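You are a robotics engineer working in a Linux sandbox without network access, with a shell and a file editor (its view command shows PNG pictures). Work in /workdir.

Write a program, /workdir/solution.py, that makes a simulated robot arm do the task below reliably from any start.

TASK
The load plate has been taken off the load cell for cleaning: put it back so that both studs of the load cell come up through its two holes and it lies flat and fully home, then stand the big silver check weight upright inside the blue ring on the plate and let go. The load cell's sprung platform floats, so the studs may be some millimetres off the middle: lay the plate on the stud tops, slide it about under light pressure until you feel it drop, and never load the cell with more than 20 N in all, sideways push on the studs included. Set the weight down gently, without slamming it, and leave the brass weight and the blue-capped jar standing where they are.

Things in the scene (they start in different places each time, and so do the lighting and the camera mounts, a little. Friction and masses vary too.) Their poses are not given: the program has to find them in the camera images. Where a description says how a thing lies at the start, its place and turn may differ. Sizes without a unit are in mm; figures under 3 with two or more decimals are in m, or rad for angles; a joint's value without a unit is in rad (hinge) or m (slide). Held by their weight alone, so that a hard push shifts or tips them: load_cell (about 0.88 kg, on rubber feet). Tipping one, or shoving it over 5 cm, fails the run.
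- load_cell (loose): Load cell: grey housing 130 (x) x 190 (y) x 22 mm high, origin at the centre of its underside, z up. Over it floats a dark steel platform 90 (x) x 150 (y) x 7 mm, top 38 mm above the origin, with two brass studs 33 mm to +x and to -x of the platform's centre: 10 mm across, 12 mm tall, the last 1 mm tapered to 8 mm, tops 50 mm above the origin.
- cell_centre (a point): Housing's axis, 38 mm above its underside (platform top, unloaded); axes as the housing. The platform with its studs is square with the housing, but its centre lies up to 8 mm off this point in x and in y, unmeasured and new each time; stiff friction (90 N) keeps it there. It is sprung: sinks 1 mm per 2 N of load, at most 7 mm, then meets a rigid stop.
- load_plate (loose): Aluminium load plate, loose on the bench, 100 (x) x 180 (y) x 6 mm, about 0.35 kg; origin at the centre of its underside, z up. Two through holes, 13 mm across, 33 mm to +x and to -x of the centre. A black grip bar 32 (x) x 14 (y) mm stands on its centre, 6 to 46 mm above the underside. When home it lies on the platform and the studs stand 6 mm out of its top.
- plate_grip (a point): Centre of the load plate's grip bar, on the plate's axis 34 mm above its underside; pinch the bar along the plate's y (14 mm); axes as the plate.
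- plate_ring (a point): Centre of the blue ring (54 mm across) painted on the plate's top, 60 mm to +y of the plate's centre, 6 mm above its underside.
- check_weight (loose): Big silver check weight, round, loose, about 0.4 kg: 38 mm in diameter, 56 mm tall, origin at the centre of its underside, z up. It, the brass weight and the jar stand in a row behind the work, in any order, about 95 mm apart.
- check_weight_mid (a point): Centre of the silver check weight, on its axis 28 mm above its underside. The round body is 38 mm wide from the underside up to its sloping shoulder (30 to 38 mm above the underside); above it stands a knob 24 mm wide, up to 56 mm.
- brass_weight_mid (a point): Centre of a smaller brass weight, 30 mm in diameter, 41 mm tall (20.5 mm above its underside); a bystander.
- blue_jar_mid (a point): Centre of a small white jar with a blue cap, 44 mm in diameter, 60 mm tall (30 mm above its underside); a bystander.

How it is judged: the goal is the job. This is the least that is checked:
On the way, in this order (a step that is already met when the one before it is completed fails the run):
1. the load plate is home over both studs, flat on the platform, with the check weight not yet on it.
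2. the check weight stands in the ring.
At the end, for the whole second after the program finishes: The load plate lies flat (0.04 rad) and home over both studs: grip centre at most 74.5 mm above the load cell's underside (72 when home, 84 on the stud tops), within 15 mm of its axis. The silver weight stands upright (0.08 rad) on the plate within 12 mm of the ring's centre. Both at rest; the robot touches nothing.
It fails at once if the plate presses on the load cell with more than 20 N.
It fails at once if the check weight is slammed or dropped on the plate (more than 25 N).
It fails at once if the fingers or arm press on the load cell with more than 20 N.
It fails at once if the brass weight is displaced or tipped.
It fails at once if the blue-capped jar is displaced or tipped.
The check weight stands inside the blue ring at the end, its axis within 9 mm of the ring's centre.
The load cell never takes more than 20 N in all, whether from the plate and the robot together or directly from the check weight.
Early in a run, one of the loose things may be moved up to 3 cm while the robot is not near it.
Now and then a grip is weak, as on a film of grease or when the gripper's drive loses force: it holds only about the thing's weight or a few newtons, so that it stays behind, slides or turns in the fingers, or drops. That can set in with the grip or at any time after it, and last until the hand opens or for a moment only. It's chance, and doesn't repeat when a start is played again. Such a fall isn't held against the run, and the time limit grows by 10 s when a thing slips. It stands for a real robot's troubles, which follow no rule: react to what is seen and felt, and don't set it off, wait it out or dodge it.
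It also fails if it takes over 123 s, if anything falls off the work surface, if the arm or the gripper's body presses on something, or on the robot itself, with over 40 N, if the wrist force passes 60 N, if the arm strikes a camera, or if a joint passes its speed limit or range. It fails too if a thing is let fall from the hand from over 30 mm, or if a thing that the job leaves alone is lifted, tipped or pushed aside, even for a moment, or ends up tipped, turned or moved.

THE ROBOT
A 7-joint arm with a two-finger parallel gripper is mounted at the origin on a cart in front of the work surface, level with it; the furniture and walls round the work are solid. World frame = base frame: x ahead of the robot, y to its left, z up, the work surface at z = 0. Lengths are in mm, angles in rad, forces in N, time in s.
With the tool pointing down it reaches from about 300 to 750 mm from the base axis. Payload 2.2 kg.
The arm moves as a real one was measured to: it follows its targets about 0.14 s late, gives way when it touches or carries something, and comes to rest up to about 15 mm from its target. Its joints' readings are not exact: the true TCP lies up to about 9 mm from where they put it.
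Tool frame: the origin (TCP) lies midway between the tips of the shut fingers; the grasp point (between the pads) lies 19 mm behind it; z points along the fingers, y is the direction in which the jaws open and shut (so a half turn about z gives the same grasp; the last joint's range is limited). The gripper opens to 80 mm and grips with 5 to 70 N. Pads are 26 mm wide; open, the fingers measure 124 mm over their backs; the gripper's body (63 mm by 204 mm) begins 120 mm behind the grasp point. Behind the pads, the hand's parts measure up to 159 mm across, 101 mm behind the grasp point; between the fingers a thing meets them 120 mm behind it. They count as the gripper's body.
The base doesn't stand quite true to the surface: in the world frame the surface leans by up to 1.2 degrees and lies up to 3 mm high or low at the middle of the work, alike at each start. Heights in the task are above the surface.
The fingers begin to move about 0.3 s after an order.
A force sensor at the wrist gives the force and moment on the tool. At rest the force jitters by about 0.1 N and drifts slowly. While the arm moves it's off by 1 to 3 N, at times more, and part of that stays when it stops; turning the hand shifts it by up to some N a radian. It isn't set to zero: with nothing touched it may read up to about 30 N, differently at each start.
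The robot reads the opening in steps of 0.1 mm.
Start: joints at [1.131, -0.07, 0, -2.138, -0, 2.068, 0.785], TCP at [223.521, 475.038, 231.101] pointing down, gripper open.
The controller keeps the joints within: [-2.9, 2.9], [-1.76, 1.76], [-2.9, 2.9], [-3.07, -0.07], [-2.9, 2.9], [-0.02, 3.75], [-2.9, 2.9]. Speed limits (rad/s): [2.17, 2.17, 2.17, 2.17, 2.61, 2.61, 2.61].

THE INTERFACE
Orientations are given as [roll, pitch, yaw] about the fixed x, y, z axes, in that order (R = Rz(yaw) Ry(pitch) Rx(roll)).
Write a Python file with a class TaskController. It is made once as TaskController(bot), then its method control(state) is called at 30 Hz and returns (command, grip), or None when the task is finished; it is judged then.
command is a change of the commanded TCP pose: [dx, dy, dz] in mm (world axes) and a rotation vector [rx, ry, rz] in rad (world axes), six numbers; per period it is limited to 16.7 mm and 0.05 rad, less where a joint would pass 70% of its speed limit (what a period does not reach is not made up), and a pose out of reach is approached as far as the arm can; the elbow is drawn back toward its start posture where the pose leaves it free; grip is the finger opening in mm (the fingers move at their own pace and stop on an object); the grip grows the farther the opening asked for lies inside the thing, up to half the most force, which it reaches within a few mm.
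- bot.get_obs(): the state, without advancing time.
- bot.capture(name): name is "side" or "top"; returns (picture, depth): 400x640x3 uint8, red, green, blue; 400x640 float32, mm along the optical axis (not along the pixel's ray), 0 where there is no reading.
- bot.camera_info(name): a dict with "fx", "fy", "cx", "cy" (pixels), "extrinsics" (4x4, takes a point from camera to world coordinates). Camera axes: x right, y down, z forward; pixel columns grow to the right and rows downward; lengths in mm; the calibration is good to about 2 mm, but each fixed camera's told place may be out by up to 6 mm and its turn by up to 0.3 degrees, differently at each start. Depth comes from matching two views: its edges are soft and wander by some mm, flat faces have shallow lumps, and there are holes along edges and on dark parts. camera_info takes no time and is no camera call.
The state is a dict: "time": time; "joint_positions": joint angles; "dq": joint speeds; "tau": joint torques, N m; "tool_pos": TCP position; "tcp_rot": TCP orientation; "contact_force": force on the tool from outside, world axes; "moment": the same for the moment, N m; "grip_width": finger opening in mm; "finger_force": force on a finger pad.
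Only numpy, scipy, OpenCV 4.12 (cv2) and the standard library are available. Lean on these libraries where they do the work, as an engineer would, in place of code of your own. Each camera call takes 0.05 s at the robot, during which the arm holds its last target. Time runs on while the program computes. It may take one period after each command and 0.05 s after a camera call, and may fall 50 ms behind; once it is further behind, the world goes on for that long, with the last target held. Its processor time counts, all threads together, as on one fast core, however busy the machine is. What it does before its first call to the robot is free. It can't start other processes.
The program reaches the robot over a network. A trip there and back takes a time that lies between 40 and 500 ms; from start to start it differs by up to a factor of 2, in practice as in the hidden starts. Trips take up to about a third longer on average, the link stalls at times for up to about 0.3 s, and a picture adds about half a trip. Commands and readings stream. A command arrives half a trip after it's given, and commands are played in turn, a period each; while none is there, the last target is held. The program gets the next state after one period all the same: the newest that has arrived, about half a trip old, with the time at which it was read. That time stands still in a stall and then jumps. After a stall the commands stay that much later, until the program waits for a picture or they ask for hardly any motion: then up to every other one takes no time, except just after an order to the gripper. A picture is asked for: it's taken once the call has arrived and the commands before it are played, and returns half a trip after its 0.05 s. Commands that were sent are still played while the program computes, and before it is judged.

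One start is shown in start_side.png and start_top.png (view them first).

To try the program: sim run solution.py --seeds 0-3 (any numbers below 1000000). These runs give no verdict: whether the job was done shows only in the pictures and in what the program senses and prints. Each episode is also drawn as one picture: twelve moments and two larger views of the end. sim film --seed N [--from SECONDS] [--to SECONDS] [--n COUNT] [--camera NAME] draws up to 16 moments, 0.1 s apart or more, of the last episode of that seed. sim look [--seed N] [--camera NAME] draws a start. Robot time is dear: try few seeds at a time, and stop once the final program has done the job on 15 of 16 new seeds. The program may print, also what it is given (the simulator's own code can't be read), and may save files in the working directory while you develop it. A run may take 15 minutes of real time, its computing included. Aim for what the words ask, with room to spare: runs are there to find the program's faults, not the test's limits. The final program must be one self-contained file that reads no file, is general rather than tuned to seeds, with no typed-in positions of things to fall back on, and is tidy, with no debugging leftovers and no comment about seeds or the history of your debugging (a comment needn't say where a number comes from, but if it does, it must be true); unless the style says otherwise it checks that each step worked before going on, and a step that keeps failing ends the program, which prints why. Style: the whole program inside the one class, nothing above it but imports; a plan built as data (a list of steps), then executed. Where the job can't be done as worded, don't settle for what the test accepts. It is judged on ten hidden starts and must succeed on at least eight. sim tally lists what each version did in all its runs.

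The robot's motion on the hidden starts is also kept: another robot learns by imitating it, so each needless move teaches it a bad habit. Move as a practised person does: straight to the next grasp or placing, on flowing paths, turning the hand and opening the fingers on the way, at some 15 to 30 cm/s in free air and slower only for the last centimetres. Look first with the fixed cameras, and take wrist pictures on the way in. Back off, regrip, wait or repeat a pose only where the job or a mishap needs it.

View /workdir/start_side.png

View /workdir/start_top.png

```bash
cd /workdir; ls -la; sim --help; sim run --help; sim film --help; sim look --help; nproc; python3 -V
```

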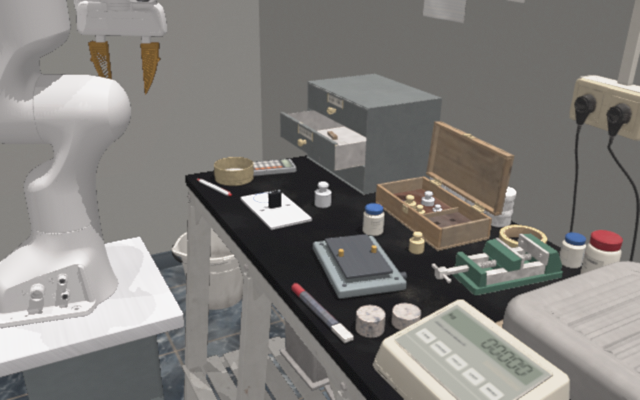

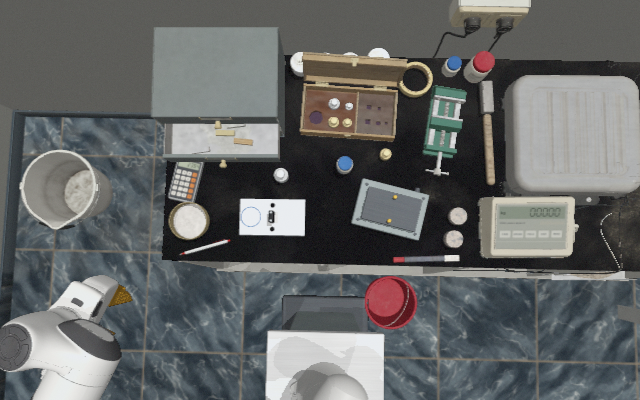

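```text
total 720
drwxr-xr-x  3 agent agent   4096 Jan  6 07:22 .
drwxr-xr-x 23 root  root    4096 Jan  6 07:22 ..
drwxr-xr-x  2 agent agent   4096 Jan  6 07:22 pics
-rw-r--r--  1 agent agent 315105 Jan  1  1970 start_side.png
-rw-r--r--  1 agent agent 408748 Jan  1  1970 start_top.png
usage: sim [-h] {run,look,film,tally} ...

positional arguments:
  {run,look,film,tally}

options:
  -h, --help            show this help message and exit
usage: sim run [-h] [--seeds SEEDS] [--film] program

positional arguments:
  program

options:
  -h, --help     show this help message and exit
  --seeds SEEDS
  --film
usage: sim film [-h] [--seed SEED] [--from START] [--to STOP] [--n N]
                [--camera CAMERA]

options:
  -h, --help       show this help message and exit
  --seed SEED
  --from START
  --to STOP
  --n N
  --camera CAMERA
usage: sim look [-h] [--seed SEED] [--camera CAMERA]

options:
  -h, --help       show this help message and exit
  --seed SEED
  --camera CAMERA
4
Python 3.13.15
```

```bash
cd /workdir; mkdir -p data; cat > cap.py <<'E'
import numpy as np, pickle, time, os
class TaskController:
    def __init__(s, bot):
        s.bot=bot; s.n=0
        d={}
        print(bot.get_obs())
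        for k in range(2):
          for c in ("top","side"):
            d[c,k]=bot.capture(c); d[c]=bot.camera_info(c); print(c,bot.get_obs()['time'])
        print(d['top'],d['side'])
        i=len(os.listdir('data'))
        pickle.dump(d,open('data/c%d_%d.pkl'%(i,os.getpid()),'wb'))
    def control(s,st):
        return None
E
sim run cap.py --seeds 0-5; ls data pics
```

```text
seed 0: ran (3.27 s)
  peaks (forces smoothed over 0.04 s; joint_speed as a share of its limit): {'wrist_N': 0.02, 'joint_speed': 0.0}
  printed:
    {'time': 0.0, 'joint_positions': array([ 1.13099521e+00, -6.92601461e-02, -7.44052631e-04, -2.13745917e+00,
           -3.32827783e-07,  2.06789843e+00,  7.85009128e-01]), 'dq': array([-0.00263637, -0.00105634, -0.00198935, -0.00030419,  0.00128942,
            0.00356119,  0.0003931 ]), 'tau': array([ 2.12550931e-01, -2.80382320e+01,  2.41156288e-01,  2.26231036e+01,
            5.61037957e-01,  2.38562200e+00, -6.80732773e-03]), 'tool_pos': array([223.94528024, 475.03152024, 230.90485807]), 'tcp_rot': array([-3.14154146e+00,  3.00615457e-04,  1.13024398e+00]), 'contact_force': array([ 2.39881001,  4.38995612, -7.33910677]), 'moment': array([ 0.10199928, -0.1391309 , -0.05167731]), 'finger_force': 0.0, 'grip_width': 80.497}
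    top 0.3667
    side 0.8333
    top 1.3083
    side 1.8083
    {'fx': 491.3624386852445, 'fy': 491.3624386852445, 'cx': 319.2507052083891, 'cy': 200.55658499501033, 'extrinsics': array([[ 2.67151368e-03, -9.95492107e-01,  9.48067878e-02,
             4.04247747e+02],
           [-9.99995954e-01, -2.56685039e-03,  1.22589925e-03,
             2.47011017e+01],
           [-9.77018186e-04, -9.48096792e-02, -9.95494937e-01,
             1.36716037e+03],
           [ 0.00000000e+00,  0.00000000e+00,  0.00000000e+00,
             1.00000000e+00]])} {'fx': 611.0318379807505, 'fy': 611.0318379807505, 'cx': 323.4661629391751, 'cy': 205.50310262035782, 'extrinsics': array([[ 8.58535857e-01, -2.24412997e-01,  4.61036862e-01,
            -9.28644369e+01],
           [-5.12470589e-01, -3.45675742e-01,  7.86054818e-01,
            -1.03211232e+03],
           [-1.70316581e-02, -9.11124079e-01, -4.11780081e-01,
             5.98925830e+02],
           [ 0.00000000e+00,  0.00000000e+00,  0.00000000e+00,
             1.00000000e+00]])}
seed 1: ran (3.49 s)
  peaks (forces smoothed over 0.04 s; joint_speed as a share of its limit): {'wrist_N': 0.02, 'joint_speed': 0.0}
  printed:
    {'time': 0.0, 'joint_positions': array([ 1.13100113e+00, -6.92547197e-02, -7.52310057e-04, -2.13746506e+00,
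            1.33979522e-06,  2.06791409e+00,  7.84997425e-01]), 'dq': array([-2.25607974e-03, -9.05324532e-05,  2.97232579e-03,  1.94561114e-03,
            1.61586473e-03,  1.58715978e-03,  1.13816734e-03]), 'tau': array([ 2.17005207e-01, -2.80050880e+01,  2.57089840e-01,  2.26625579e+01,
            5.90562254e-01,  2.39835164e+00, -7.32627437e-03]), 'tool_pos': array([223.9467628 , 475.03286005, 230.90064578]), 'tcp_rot': array([-3.14153942e+00,  2.96273937e-04,  1.13025257e+00]), 'contact_force': array([ 0.59280285, -4.3423272 , -1.8967308 ]), 'moment': array([-0.04316499,  0.01010019, -0.05302991]), 'finger_force': 0.0, 'grip_width': 80.497}
    top 0.3667
    side 0.9083
    top 1.45
    side 2.025
    {'fx': 491.3624386852445, 'fy': 491.3624386852445, 'cx': 319.2507052083891, 'cy': 200.55658499501033, 'extrinsics': array([[-1.93104625e-02, -9.97341045e-01,  7.02705205e-02,
             4.04054971e+02],
           [-9.99810364e-01,  1.90856296e-02, -3.86960009e-03,
             1.40225842e+01],
           [ 2.51815387e-03, -7.03319185e-02, -9.97520466e-01,
             1.36264650e+03],
           [ 0.00000000e+00,  0.00000000e+00,  0.00000000e+00,
             1.00000000e+00]])} {'fx': 611.0318379807505, 'fy': 611.0318379807505, 'cx': 323.4661629391751, 'cy': 205.50310262035782, 'extrinsics': array([[ 8.64445689e-01, -2.26284166e-01,  4.48919957e-01,
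            -7.54424450e+01],
           [-5.02703032e-01, -3.80504767e-01,  7.76212461e-01,
            -1.02718318e+03],
           [-4.82840546e-03, -8.96666938e-01, -4.42679442e-01,
             6.22262289e+02],
           [ 0.00000000e+00,  0.00000000e+00,  0.00000000e+00,
             1.00000000e+00]])}
seed 2: ran (2.99 s)
  peaks (forces smoothed over 0.04 s; joint_speed as a share of its limit): {'wrist_N': 0.02, 'joint_speed': 0.0}
  printed:
    {'time': 0.0, 'joint_positions': array([ 1.13100910e+00, -6.92545170e-02, -7.48501879e-04, -2.13745972e+00,
           -5.10216181e-06,  2.06791884e+00,  7.85001371e-01]), 'dq': array([ 0.00158542,  0.00094709,  0.00172295, -0.00220013,  0.00129483,
            0.0002602 ,  0.00033427]), 'tau': array([  0.211953  , -28.03551043,   0.20755344,  22.62274209,
             0.57011812,   2.38787144,  -0.04265785]), 'tool_pos': array([223.94413912, 475.03821258, 230.90343942]), 'tcp_rot': array([-3.14154534e+00,  2.86384582e-04,  1.13026347e+00]), 'contact_force': array([-0.18132468, -1.52540625, -6.34007256]), 'moment': array([ 0.06246354,  0.08695487, -0.0240289 ]), 'finger_force': 0.0, 'grip_width': 80.497}
    top 0.3
    side 0.7333
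    top 1.1667
    side 1.5667
    {'fx': 491.3624386852445, 'fy': 491.3624386852445, 'cx': 319.2507052083891, 'cy': 200.55658499501033, 'extrinsics': array([[-2.93198993e-02, -9.95337437e-01,  9.18897708e-02,
             3.90128403e+02],
           [-9.99535936e-01,  2.99545682e-02,  5.53500362e-03,
             6.42067482e+00],
           [-8.26171473e-03, -9.16848423e-02, -9.95753802e-01,
             1.39139991e+03],
           [ 0.00000000e+00,  0.00000000e+00,  0.00000000e+00,
             1.00000000e+00]])} {'fx': 611.0318379807505, 'fy': 611.0318379807505, 'cx': 323.4661629391751, 'cy': 205.50310262035782, 'extrinsics': array([[ 8.67163319e-01, -2.12993559e-01,  4.50179434e-01,
            -7.03296006e+01],
           [-4.97861786e-01, -3.47685148e-01,  7.94511598e-01,
            -1.03222267e+03],
           [-1.27051500e-02, -9.13098451e-01, -4.07541161e-01,
             6.17370924e+02],
           [ 0.00000000e+00,  0.00000000e+00,  0.00000000e+00,
             1.00000000e+00]])}
seed 3: ran (2.88 s)
  peaks (forces smoothed over 0.04 s; joint_speed as a share of its limit): {'wrist_N': 0.02, 'joint_speed': 0.0}
  printed:
    {'time': 0.0, 'joint_positions': array([ 1.13100336e+00, -6.92555824e-02, -7.54415786e-04, -2.13746040e+00,
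            9.30889623e-06,  2.06791097e+00,  7.85003238e-01]), 'dq': array([ 2.27921934e-04,  1.46035294e-03, -3.48775648e-04, -1.59462517e-03,
            3.48712857e-05, -1.96922961e-03, -4.87074572e-06]), 'tau': array([ 2.45602846e-01, -2.80213568e+01,  2.24857583e-01,  2.25924732e+01,
            5.69256438e-01,  2.40710908e+00, -4.08970047e-04]), 'tool_pos': array([223.9454775 , 475.0346697 , 230.90299438]), 'tcp_rot': array([-3.14153227e+00,  2.93863026e-04,  1.13024309e+00]), 'contact_force': array([2.11989346, 0.09962092, 0.40920202]), 'moment': array([ 0.00170943, -0.03236746, -0.01811393]), 'finger_force': 0.0, 'grip_width': 80.497}
    top 0.275
    side 0.6833
    top 1.075
    side 1.4667
    {'fx': 491.3624386852445, 'fy': 491.3624386852445, 'cx': 319.2507052083891, 'cy': 200.55658499501033, 'extrinsics': array([[-1.24630553e-02, -9.96878028e-01,  7.79671011e-02,
             4.05413374e+02],
           [-9.99902956e-01,  1.29102928e-02,  5.23478930e-03,
             6.00805931e+00],
           [-6.22502454e-03, -7.78942934e-02, -9.96942189e-01,
             1.38642087e+03],
           [ 0.00000000e+00,  0.00000000e+00,  0.00000000e+00,
             1.00000000e+00]])} {'fx': 611.0318379807505, 'fy': 611.0318379807505, 'cx': 323.4661629391751, 'cy': 205.50310262035782, 'extrinsics': array([[ 8.69673410e-01, -1.82674736e-01,  4.58582709e-01,
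            -9.33536604e+01],
           [-4.92529865e-01, -3.83040867e-01,  7.81469146e-01,
            -1.03467031e+03],
           [ 3.29012482e-02, -9.05488617e-01, -4.23093220e-01,
             6.13902146e+02],
           [ 0.00000000e+00,  0.00000000e+00,  0.00000000e+00,
             1.00000000e+00]])}
seed 4: ran (3.45 s)
  peaks (forces smoothed over 0.04 s; joint_speed as a share of its limit): {'wrist_N': 0.02, 'joint_speed': 0.0}
  printed:
    {'time': 0.0, 'joint_positions': array([ 1.13100252e+00, -6.92544704e-02, -7.50173882e-04, -2.13745565e+00,
            2.57492301e-06,  2.06791057e+00,  7.84990389e-01]), 'dq': array([-7.87658502e-04, -1.13415454e-03, -1.02948232e-03,  3.09147925e-04,
            1.03229229e-03, -9.07815439e-04, -1.16136222e-05]), 'tau': array([  0.22384732, -28.06233406,   0.21274567,  22.62882032,
             0.5541788 ,   2.43150491,  -0.050687  ]), 'tool_pos': array([223.94606031, 475.03635057, 230.90458139]), 'tcp_rot': array([-3.14153848e+00,  2.90629807e-04,  1.13026255e+00]), 'contact_force': array([-5.39858178, -0.54990402, -1.57644184]), 'moment': array([ 0.01024206,  0.16064453, -0.05350992]), 'finger_force': 0.0, 'grip_width': 80.497}
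    top 0.35
    side 0.9
    top 1.4333
    side 1.9667
    {'fx': 491.3624386852445, 'fy': 491.3624386852445, 'cx': 319.2507052083891, 'cy': 200.55658499501033, 'extrinsics': array([[-3.29032770e-02, -9.94756579e-01,  9.68334773e-02,
             4.06268449e+02],
           [-9.99454611e-01,  3.24766599e-02, -5.97893223e-03,
             1.22384294e+01],
           [ 2.80275427e-03, -9.69773918e-02, -9.95282638e-01,
             1.35925461e+03],
           [ 0.00000000e+00,  0.00000000e+00,  0.00000000e+00,
             1.00000000e+00]])} {'fx': 611.0318379807505, 'fy': 611.0318379807505, 'cx': 323.4661629391751, 'cy': 205.50310262035782, 'extrinsics': array([[ 8.62672574e-01, -1.94046084e-01,  4.67056899e-01,
            -8.64289407e+01],
           [-5.05195711e-01, -3.74330100e-01,  7.77595183e-01,
            -1.02591420e+03],
           [ 2.39441557e-02, -9.06765181e-01, -4.20955560e-01,
             6.22752108e+02],
           [ 0.00000000e+00,  0.00000000e+00,  0.00000000e+00,
             1.00000000e+00]])}
seed 5: ran (2.67 s)
  peaks (forces smoothed over 0.04 s; joint_speed as a share of its limit): {'wrist_N': 0.02, 'joint_speed': 0.0}
  printed:
    {'time': 0.0, 'joint_positions': array([ 1.13100380e+00, -6.92607488e-02, -7.51713482e-04, -2.13746943e+00,
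            3.69972012e-06,  2.06790313e+00,  7.84988595e-01]), 'dq': array([-0.00131132, -0.00228457,  0.00095527, -0.00034473,  0.0011812 ,
           -0.00366686, -0.00151942]), 'tau': array([ 2.37671615e-01, -2.80703842e+01,  2.43122716e-01,  2.25772172e+01,
            5.48197878e-01,  2.37964017e+00,  6.71825668e-03]), 'tool_pos': array([223.94273281, 475.02961532, 230.90082175]), 'tcp_rot': array([-3.14153738e+00,  3.05568575e-04,  1.13026355e+00]), 'contact_force': array([ 0.91281573, -5.13008305, -1.03626319]), 'moment': array([-0.30597807, -0.09578282,  0.21843259]), 'finger_force': 0.0, 'grip_width': 80.497}
    top 0.2417
    side 0.5833
    top 0.925
    side 1.2667
    {'fx': 491.3624386852445, 'fy': 491.3624386852445, 'cx': 319.2507052083891, 'cy': 200.55658499501033, 'extrinsics': array([[-1.98409545e-02, -9.94505519e-01,  1.02786720e-01,
             3.80481442e+02],
           [-9.99802852e-01,  1.98151000e-02, -1.27269922e-03,
             1.23426378e+01],
           [-7.71022740e-04, -1.02791707e-01, -9.94702604e-01,
             1.38908625e+03],
           [ 0.00000000e+00,  0.00000000e+00,  0.00000000e+00,
             1.00000000e+00]])} {'fx': 611.0318379807505, 'fy': 611.0318379807505, 'cx': 323.4661629391751, 'cy': 205.50310262035782, 'extrinsics': array([[ 8.77171420e-01, -2.10522576e-01,  4.31567544e-01,
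            -6.43895059e+01],
           [-4.79957349e-01, -3.57194926e-01,  8.01281928e-01,
            -1.03733934e+03],
           [-1.45341981e-02, -9.09995621e-01, -4.14363038e-01,
             6.08191014e+02],
           [ 0.00000000e+00,  0.00000000e+00,  0.00000000e+00,
             1.00000000e+00]])}
6 run
data:
c0_871.pkl
c1_869.pkl
c2_867.pkl
c3_870.pkl
c4_912.pkl
c5_909.pkl

pics:
```

```bash
cd /workdir; cat > v.py <<'E'
import numpy as np,pickle,glob,cv2
def cloud(d,i):
    v,u=np.mgrid[:400,:640]
    P=np.stack([(u-i['cx'])/i['fx']*d,(v-i['cy'])/i['fy']*d,d],-1)
    E=i['extrinsics']; return P@E[:3,:3].T+E[:3,3]
rows=[];r2=[]
for f in sorted(glob.glob('data/c*.pkl'))[:6]:
    D=pickle.load(open(f,'rb'))
    im,d=D['top',0]; P=cloud(d,D['top'])
    z=cv2.applyColorMap(np.clip((P[...,2]+10)*255/80,0,255).astype('uint8'),cv2.COLORMAP_TURBO); z[d==0]=0
    a=np.hstack([im[130:270,200:470,::-1],z[130:270,200:470]])
    rows.append(cv2.resize(a,None,fx=3,fy=3,interpolation=cv2.INTER_CUBIC))
    im,d=D['side',0]; P=cloud(d,D['side'])
    z=cv2.applyColorMap(np.clip((P[...,2]+10)*255/80,0,255).astype('uint8'),cv2.COLORMAP_TURBO); z[d==0]=0
    a=np.hstack([im[160:320,200:470,::-1],z[160:320,200:470]])
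    r2.append(cv2.resize(a,None,fx=3,fy=3,interpolation=cv2.INTER_CUBIC))
cv2.imwrite('t1.png',np.vstack(rows[:3]));cv2.imwrite('t2.png',np.vstack(rows[3:]));cv2.imwrite('s1.png',np.vstack(r2[:3]))
E
python3 v.py
```

View /workdir/t1.png

View /workdir/t2.png

View /workdir/s1.png

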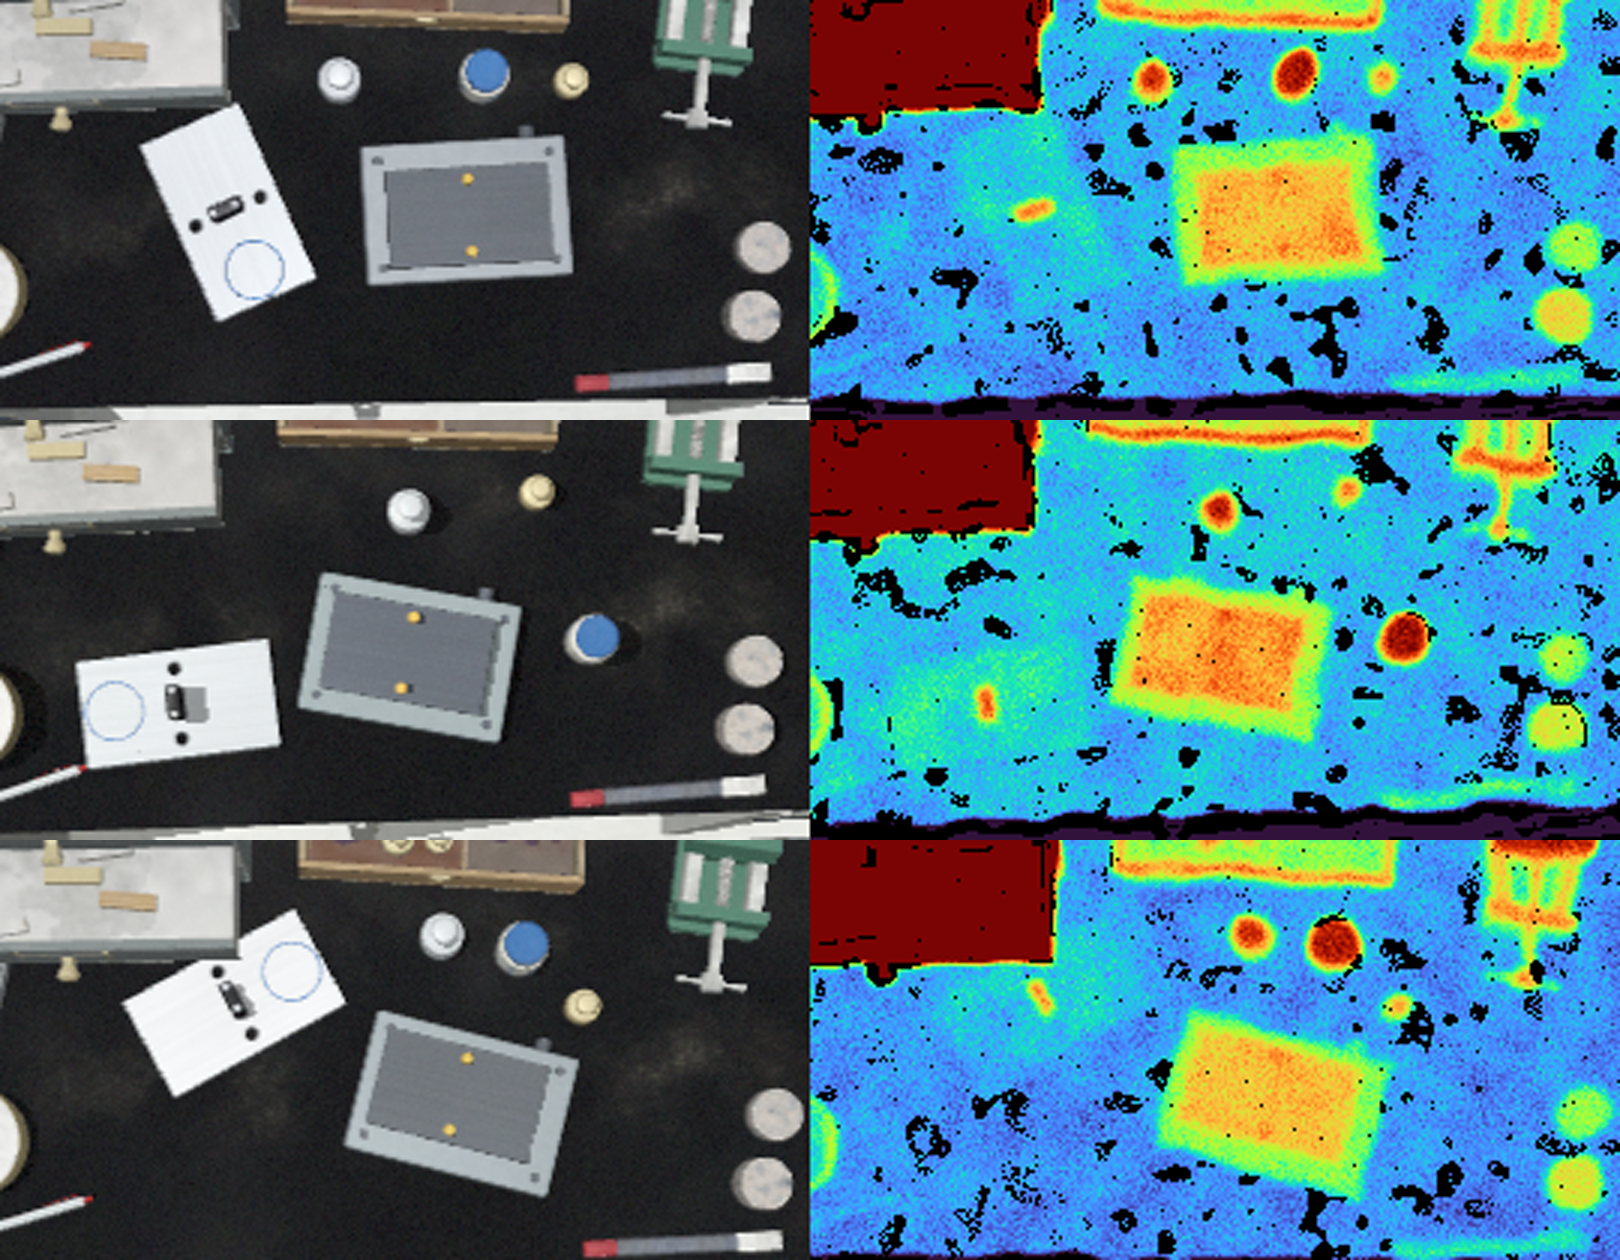

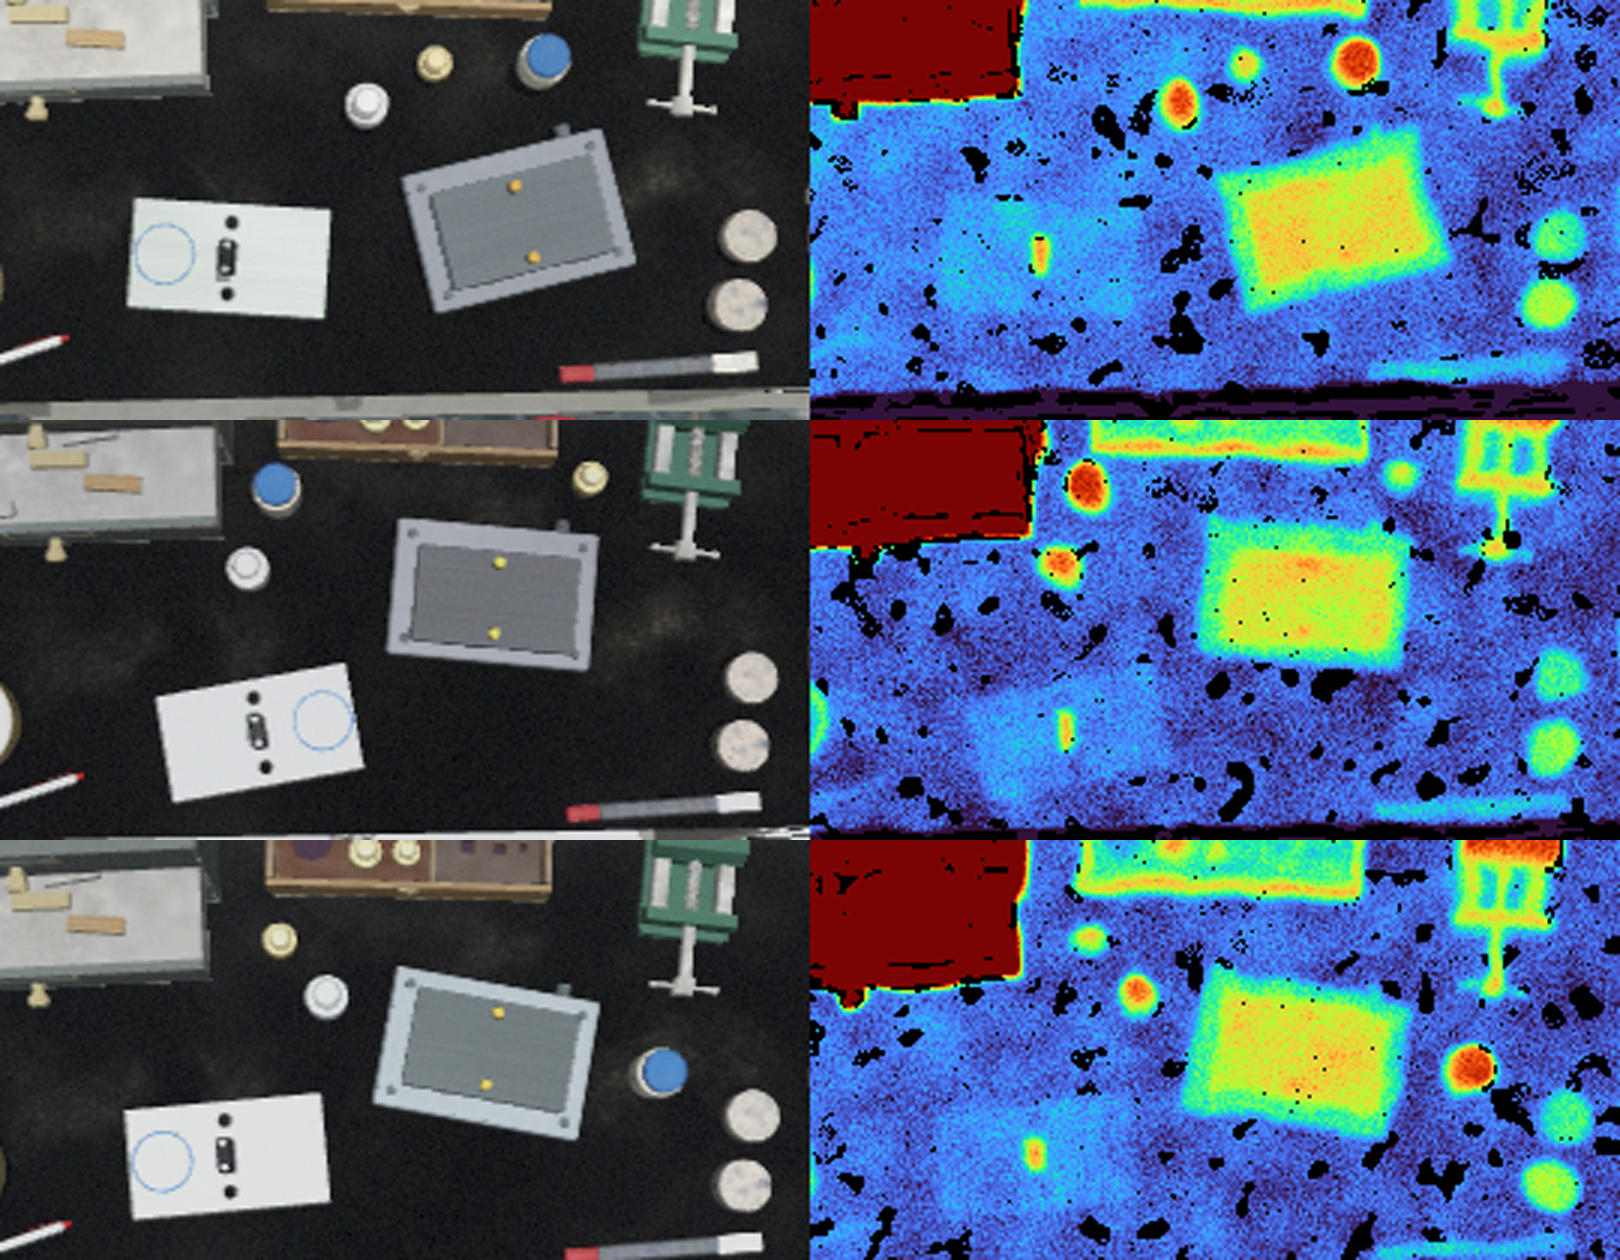

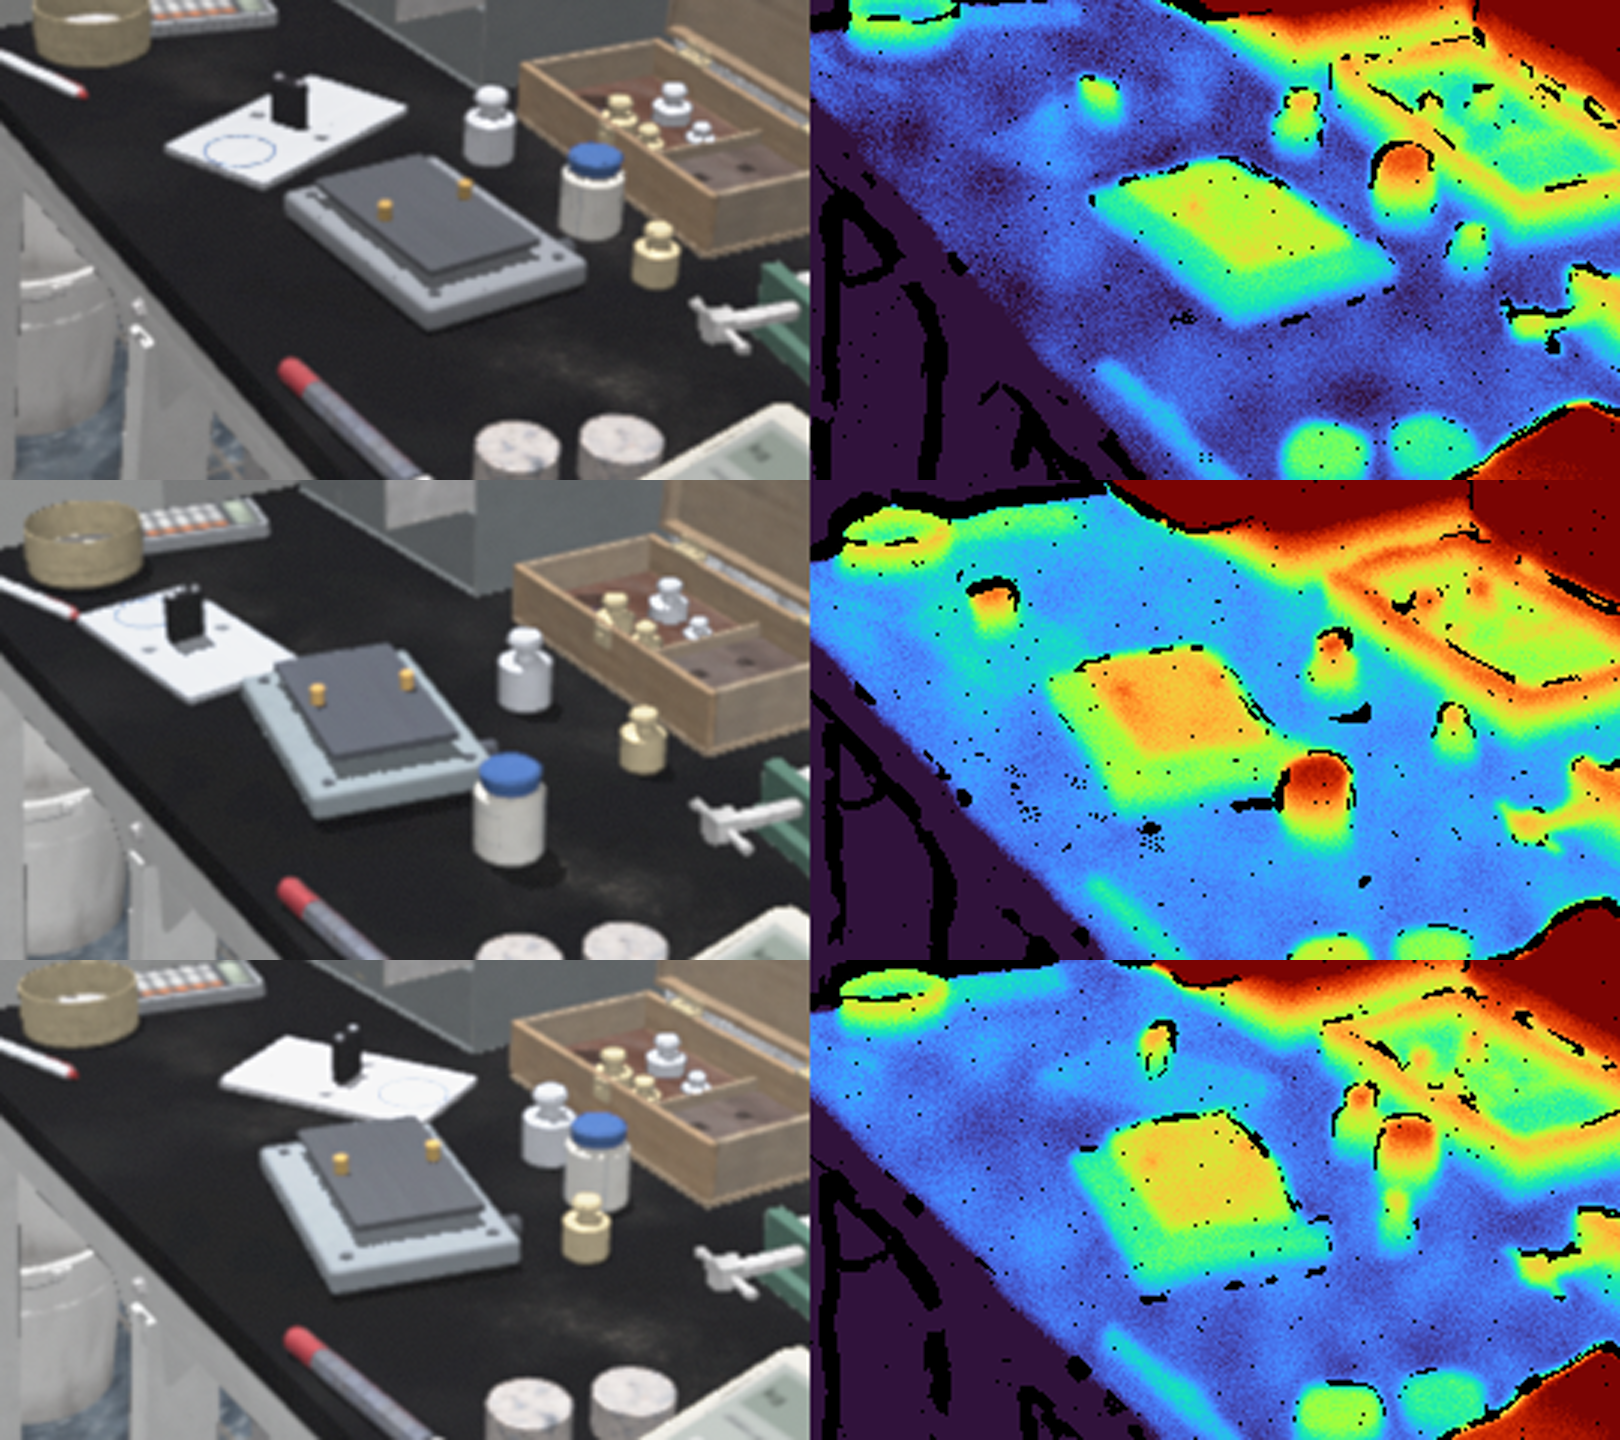

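```bash
cd /workdir; cat > cap.py <<'E'
import numpy as np, pickle, time, os
class TaskController:
    def __init__(s, bot):
        d={}
        for c in ("top","side"):
            d[c,0]=bot.capture(c); d[c]=bot.camera_info(c)
        n='data/d%d.pkl'%int(abs(d['top']['extrinsics'][0,3])*1000)
        print(n)
        pickle.dump(d,open(n,'wb'))
    def control(s,st):
        return None
E
sim run cap.py --seeds 6-29 | grep -E "seed|data" | paste - - ; cat > v2.py <<'E'
from v import *
rows=[]
for f in sorted(glob.glob('data/d*.pkl')):
    D=pickle.load(open(f,'rb'))
    im,d=D['top',0]
    a=cv2.resize(im[120:270,190:470,::-1],None,fx=1.5,fy=1.5,interpolation=cv2.INTER_CUBIC)
    cv2.putText(a,f[5:-4],(5,215),0,.5,(0,255,255))
    rows.append(a)
cv2.imwrite('t1.png',np.vstack([np.hstack(rows[i:i+4]) for i in range(0,24,4)]))
D=pickle.load(open('data/c2_867.pkl','rb'))
import matplotlib; matplotlib.use('Agg'); import matplotlib.pyplot as plt
fig,ax=plt.subplots(1,2,figsize=(18,9))
P=cloud(D['top',0][1],D['top']).reshape(-1,3); P=P[(P[:,2]>-20)&(P[:,2]<400)]
s=ax[0].scatter(-P[:,1],P[:,0],c=P[:,2],s=2,cmap='nipy_spectral',vmax=300);plt.colorbar(s);ax[0].set_aspect(1);ax[0].grid()
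P=cloud(D['side',0][1],D['side']).reshape(-1,3); P=P[(P[:,2]>-20)&(P[:,2]<400)&(P[:,1]>100)&(P[:,1]<600)&(P[:,0]>300)&(P[:,0]<1000)]
ax[1].scatter(P[:,0],P[:,2],c=P[:,1],s=2);ax[1].set_aspect(1);ax[1].grid()
plt.savefig('t2.png')
E
python3 v2.py
```

View /workdir/t1.png

View /workdir/t2.png

```text
seed 6: ran (2.05 s)	    data/d388255.pkl
seed 7: ran (2.08 s)	    data/d405397.pkl
seed 8: ran (2.23 s)	    data/d379409.pkl
seed 9: ran (2.02 s)	    data/d378101.pkl
seed 10: ran (2.08 s)	    data/d393067.pkl
seed 11: ran (2.34 s)	    data/d381596.pkl
seed 12: ran (2.06 s)	    data/d385050.pkl
seed 13: ran (2.32 s)	    data/d404377.pkl
seed 14: ran (1.92 s)	    data/d380424.pkl
seed 15: ran (2.21 s)	    data/d384192.pkl
seed 16: ran (1.92 s)	    data/d377920.pkl
seed 17: ran (2.41 s)	    data/d401363.pkl
seed 18: ran (1.94 s)	    data/d375018.pkl
seed 19: ran (2.23 s)	    data/d385508.pkl
seed 20: ran (2.36 s)	    data/d410525.pkl
seed 21: ran (2.11 s)	    data/d403011.pkl
seed 22: ran (1.97 s)	    data/d406405.pkl
seed 23: ran (2.23 s)	    data/d387369.pkl
seed 24: ran (2.24 s)	    data/d402736.pkl
seed 25: ran (2.32 s)	    data/d385939.pkl
seed 26: ran (2.12 s)	    data/d383045.pkl
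seed 27: ran (2.26 s)	    data/d392395.pkl
seed 28: ran (2.18 s)	    data/d375678.pkl
seed 29: ran (2.01 s)	    data/d403832.pkl
Traceback (most recent call last):
  File "/workdir/v2.py", line 11, in <module>
    import matplotlib; matplotlib.use('Agg'); import matplotlib.pyplot as plt
    ^^^^^^^^^^^^^^^^^
ModuleNotFoundError: No module named 'matplotlib'
```

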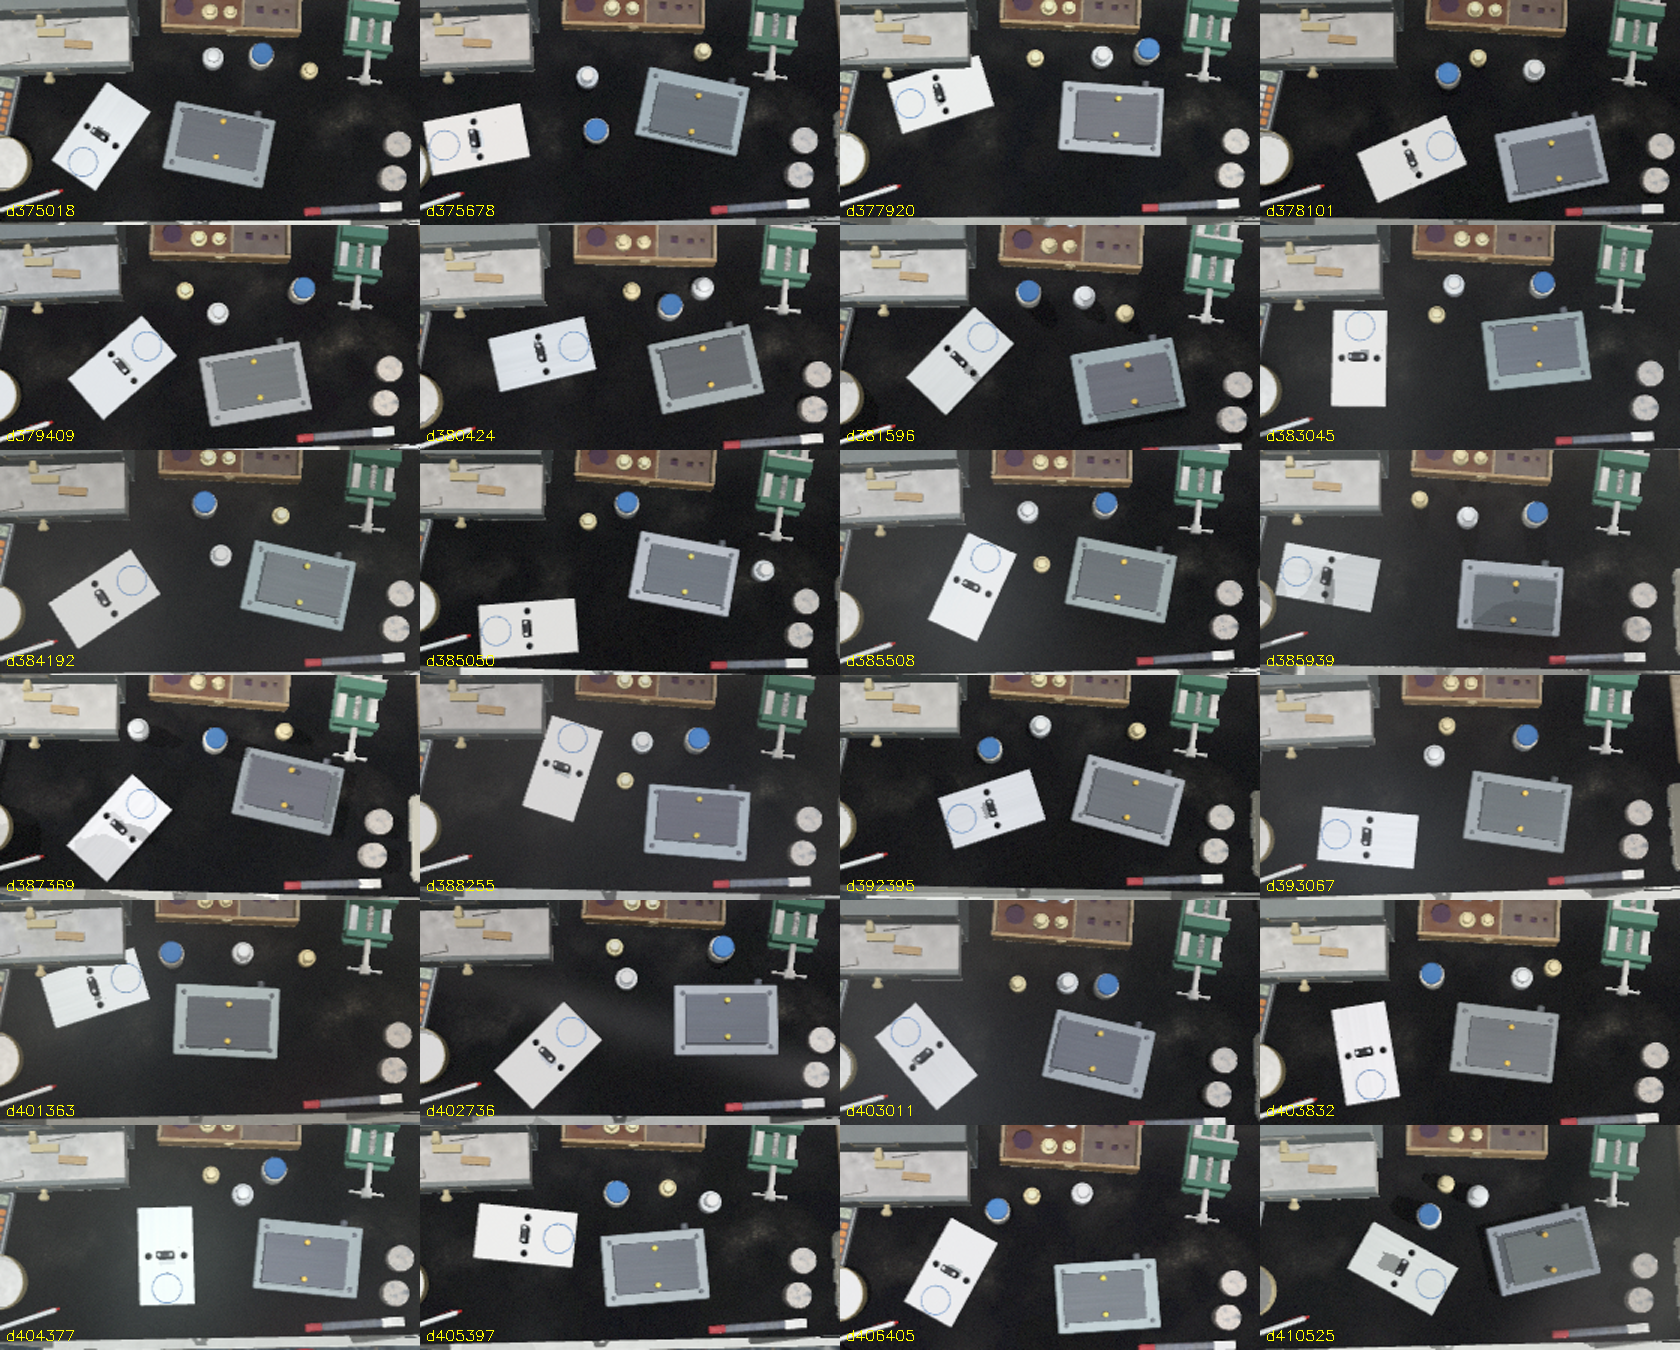

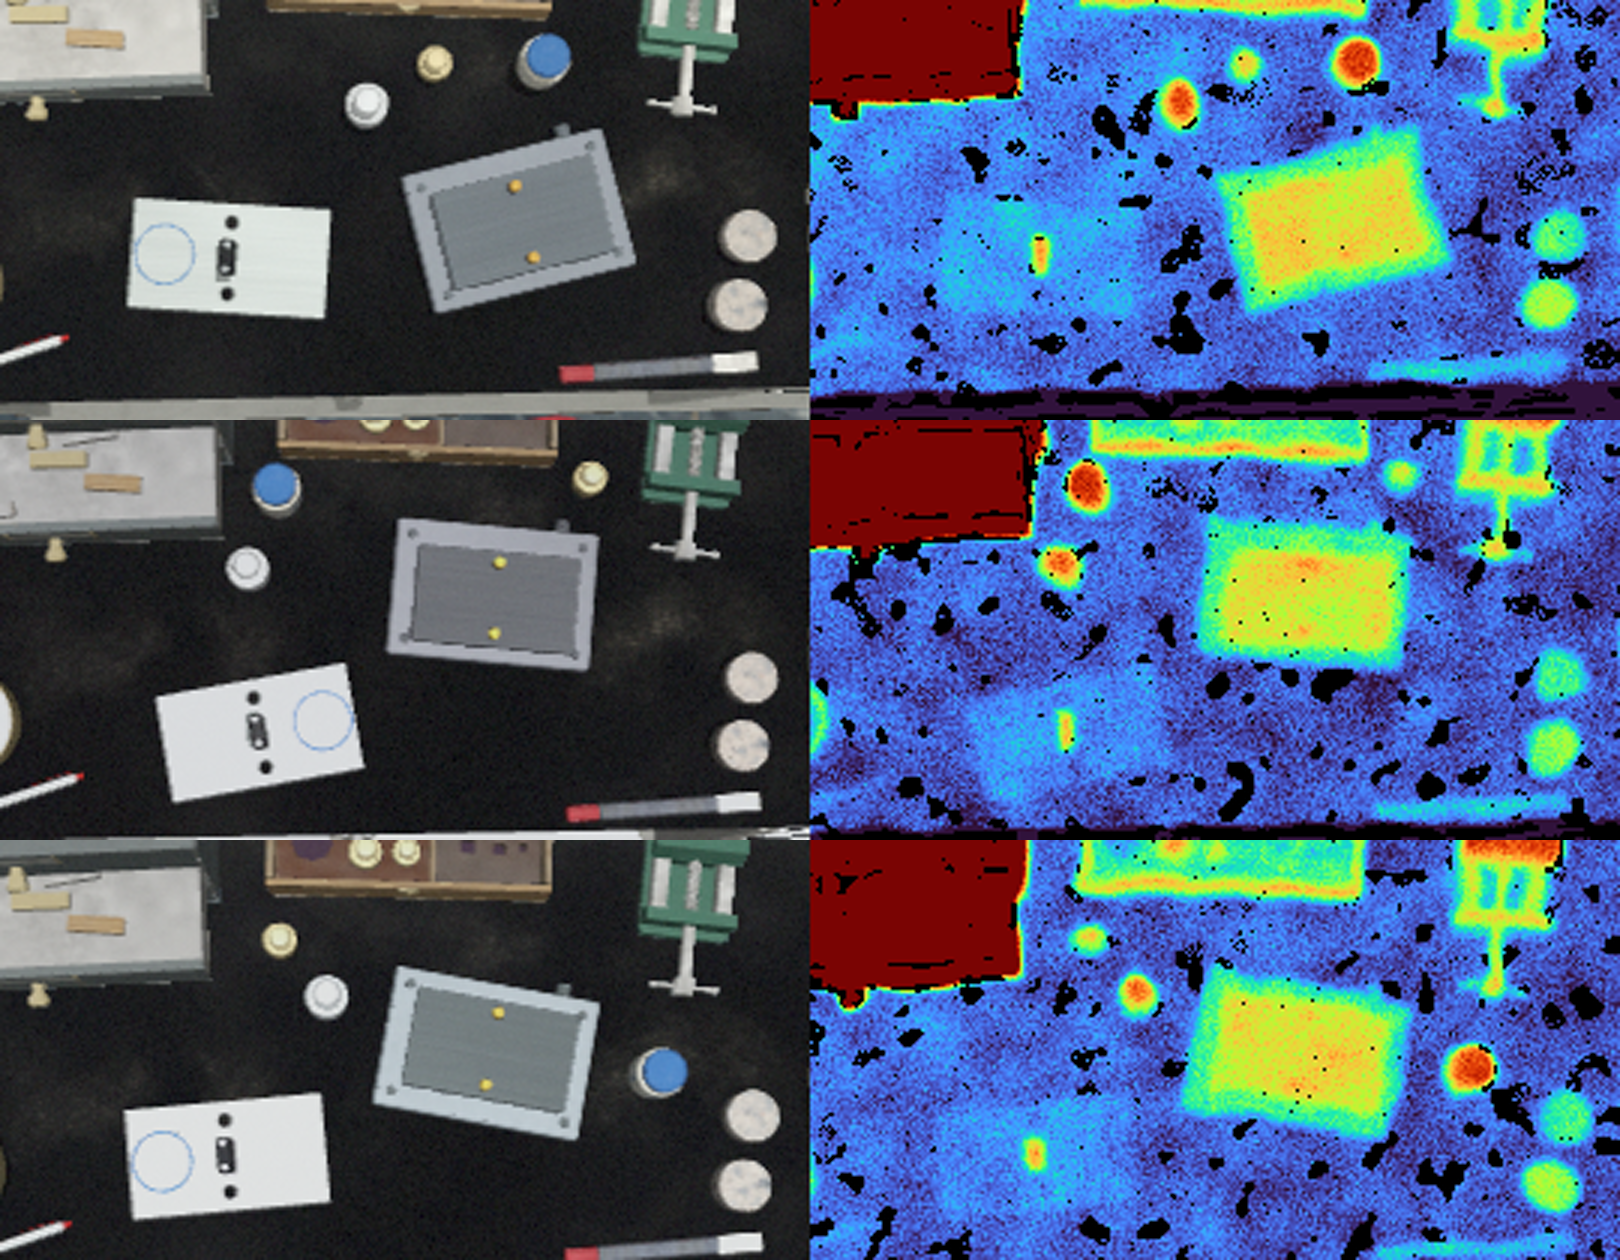

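```bash
cd /workdir; cat > u.py <<'E'
import numpy as np,pickle,glob,cv2
def cloud(d,i):
    v,u=np.mgrid[:400,:640]
    P=np.stack([(u-i['cx'])/i['fx']*d,(v-i['cy'])/i['fy']*d,d],-1)
    E=i['extrinsics']; return P@E[:3,:3].T+E[:3,3]
E
cat > v2.py <<'E'
from u import *
D=pickle.load(open('data/d401363.pkl','rb'))
def sc(a,b,c,ar,br,cm):
    im=np.full((br[1]-br[0],ar[1]-ar[0],3),255,'uint8')
    col=cv2.applyColorMap(np.clip(c,0,255).astype('uint8')[:,None],cv2.COLORMAP_TURBO)[:,0]
    for x,y,k in zip(a,b,col): cv2.circle(im,(int(x-ar[0]),int(br[1]-y)),1,k.tolist(),-1)
    for g in range(-1000,1200,100):
        cv2.line(im,(g-ar[0],0),(g-ar[0],2000),(0,0,0));cv2.line(im,(0,br[1]-g),(2000,br[1]-g),(0,0,0))
        cv2.putText(im,str(g),(g-ar[0],12),0,.4,(0,0,0));cv2.putText(im,str(g),(0,br[1]-g),0,.4,(0,0,0))
    return im
P=cloud(D['top',0][1],D['top']).reshape(-1,3); P=P[(P[:,2]>-20)&(P[:,2]<400)]
A=sc(-P[:,1],P[:,0],P[:,2],(-600,600),(200,950),0)
P=np.vstack([P,cloud(D['side',0][1],D['side']).reshape(-1,3)]); P=P[(P[:,2]>-20)&(P[:,2]<400)&(P[:,1]>100)&(P[:,1]<500)&(P[:,0]>300)&(P[:,0]<1000)]
B=sc(P[:,0],P[:,2],(P[:,1]-100)*.6,(0,1200),(-50,350),0)
cv2.imwrite('t2.png',np.vstack([A,B]))
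E
python3 v2.py; sim look --seed 17 --camera side; sim look --seed 17 --camera foo
```

View /workdir/t2.png

```text
picture: /workdir/pics/look_1.png
refused: cameras: side, top
```

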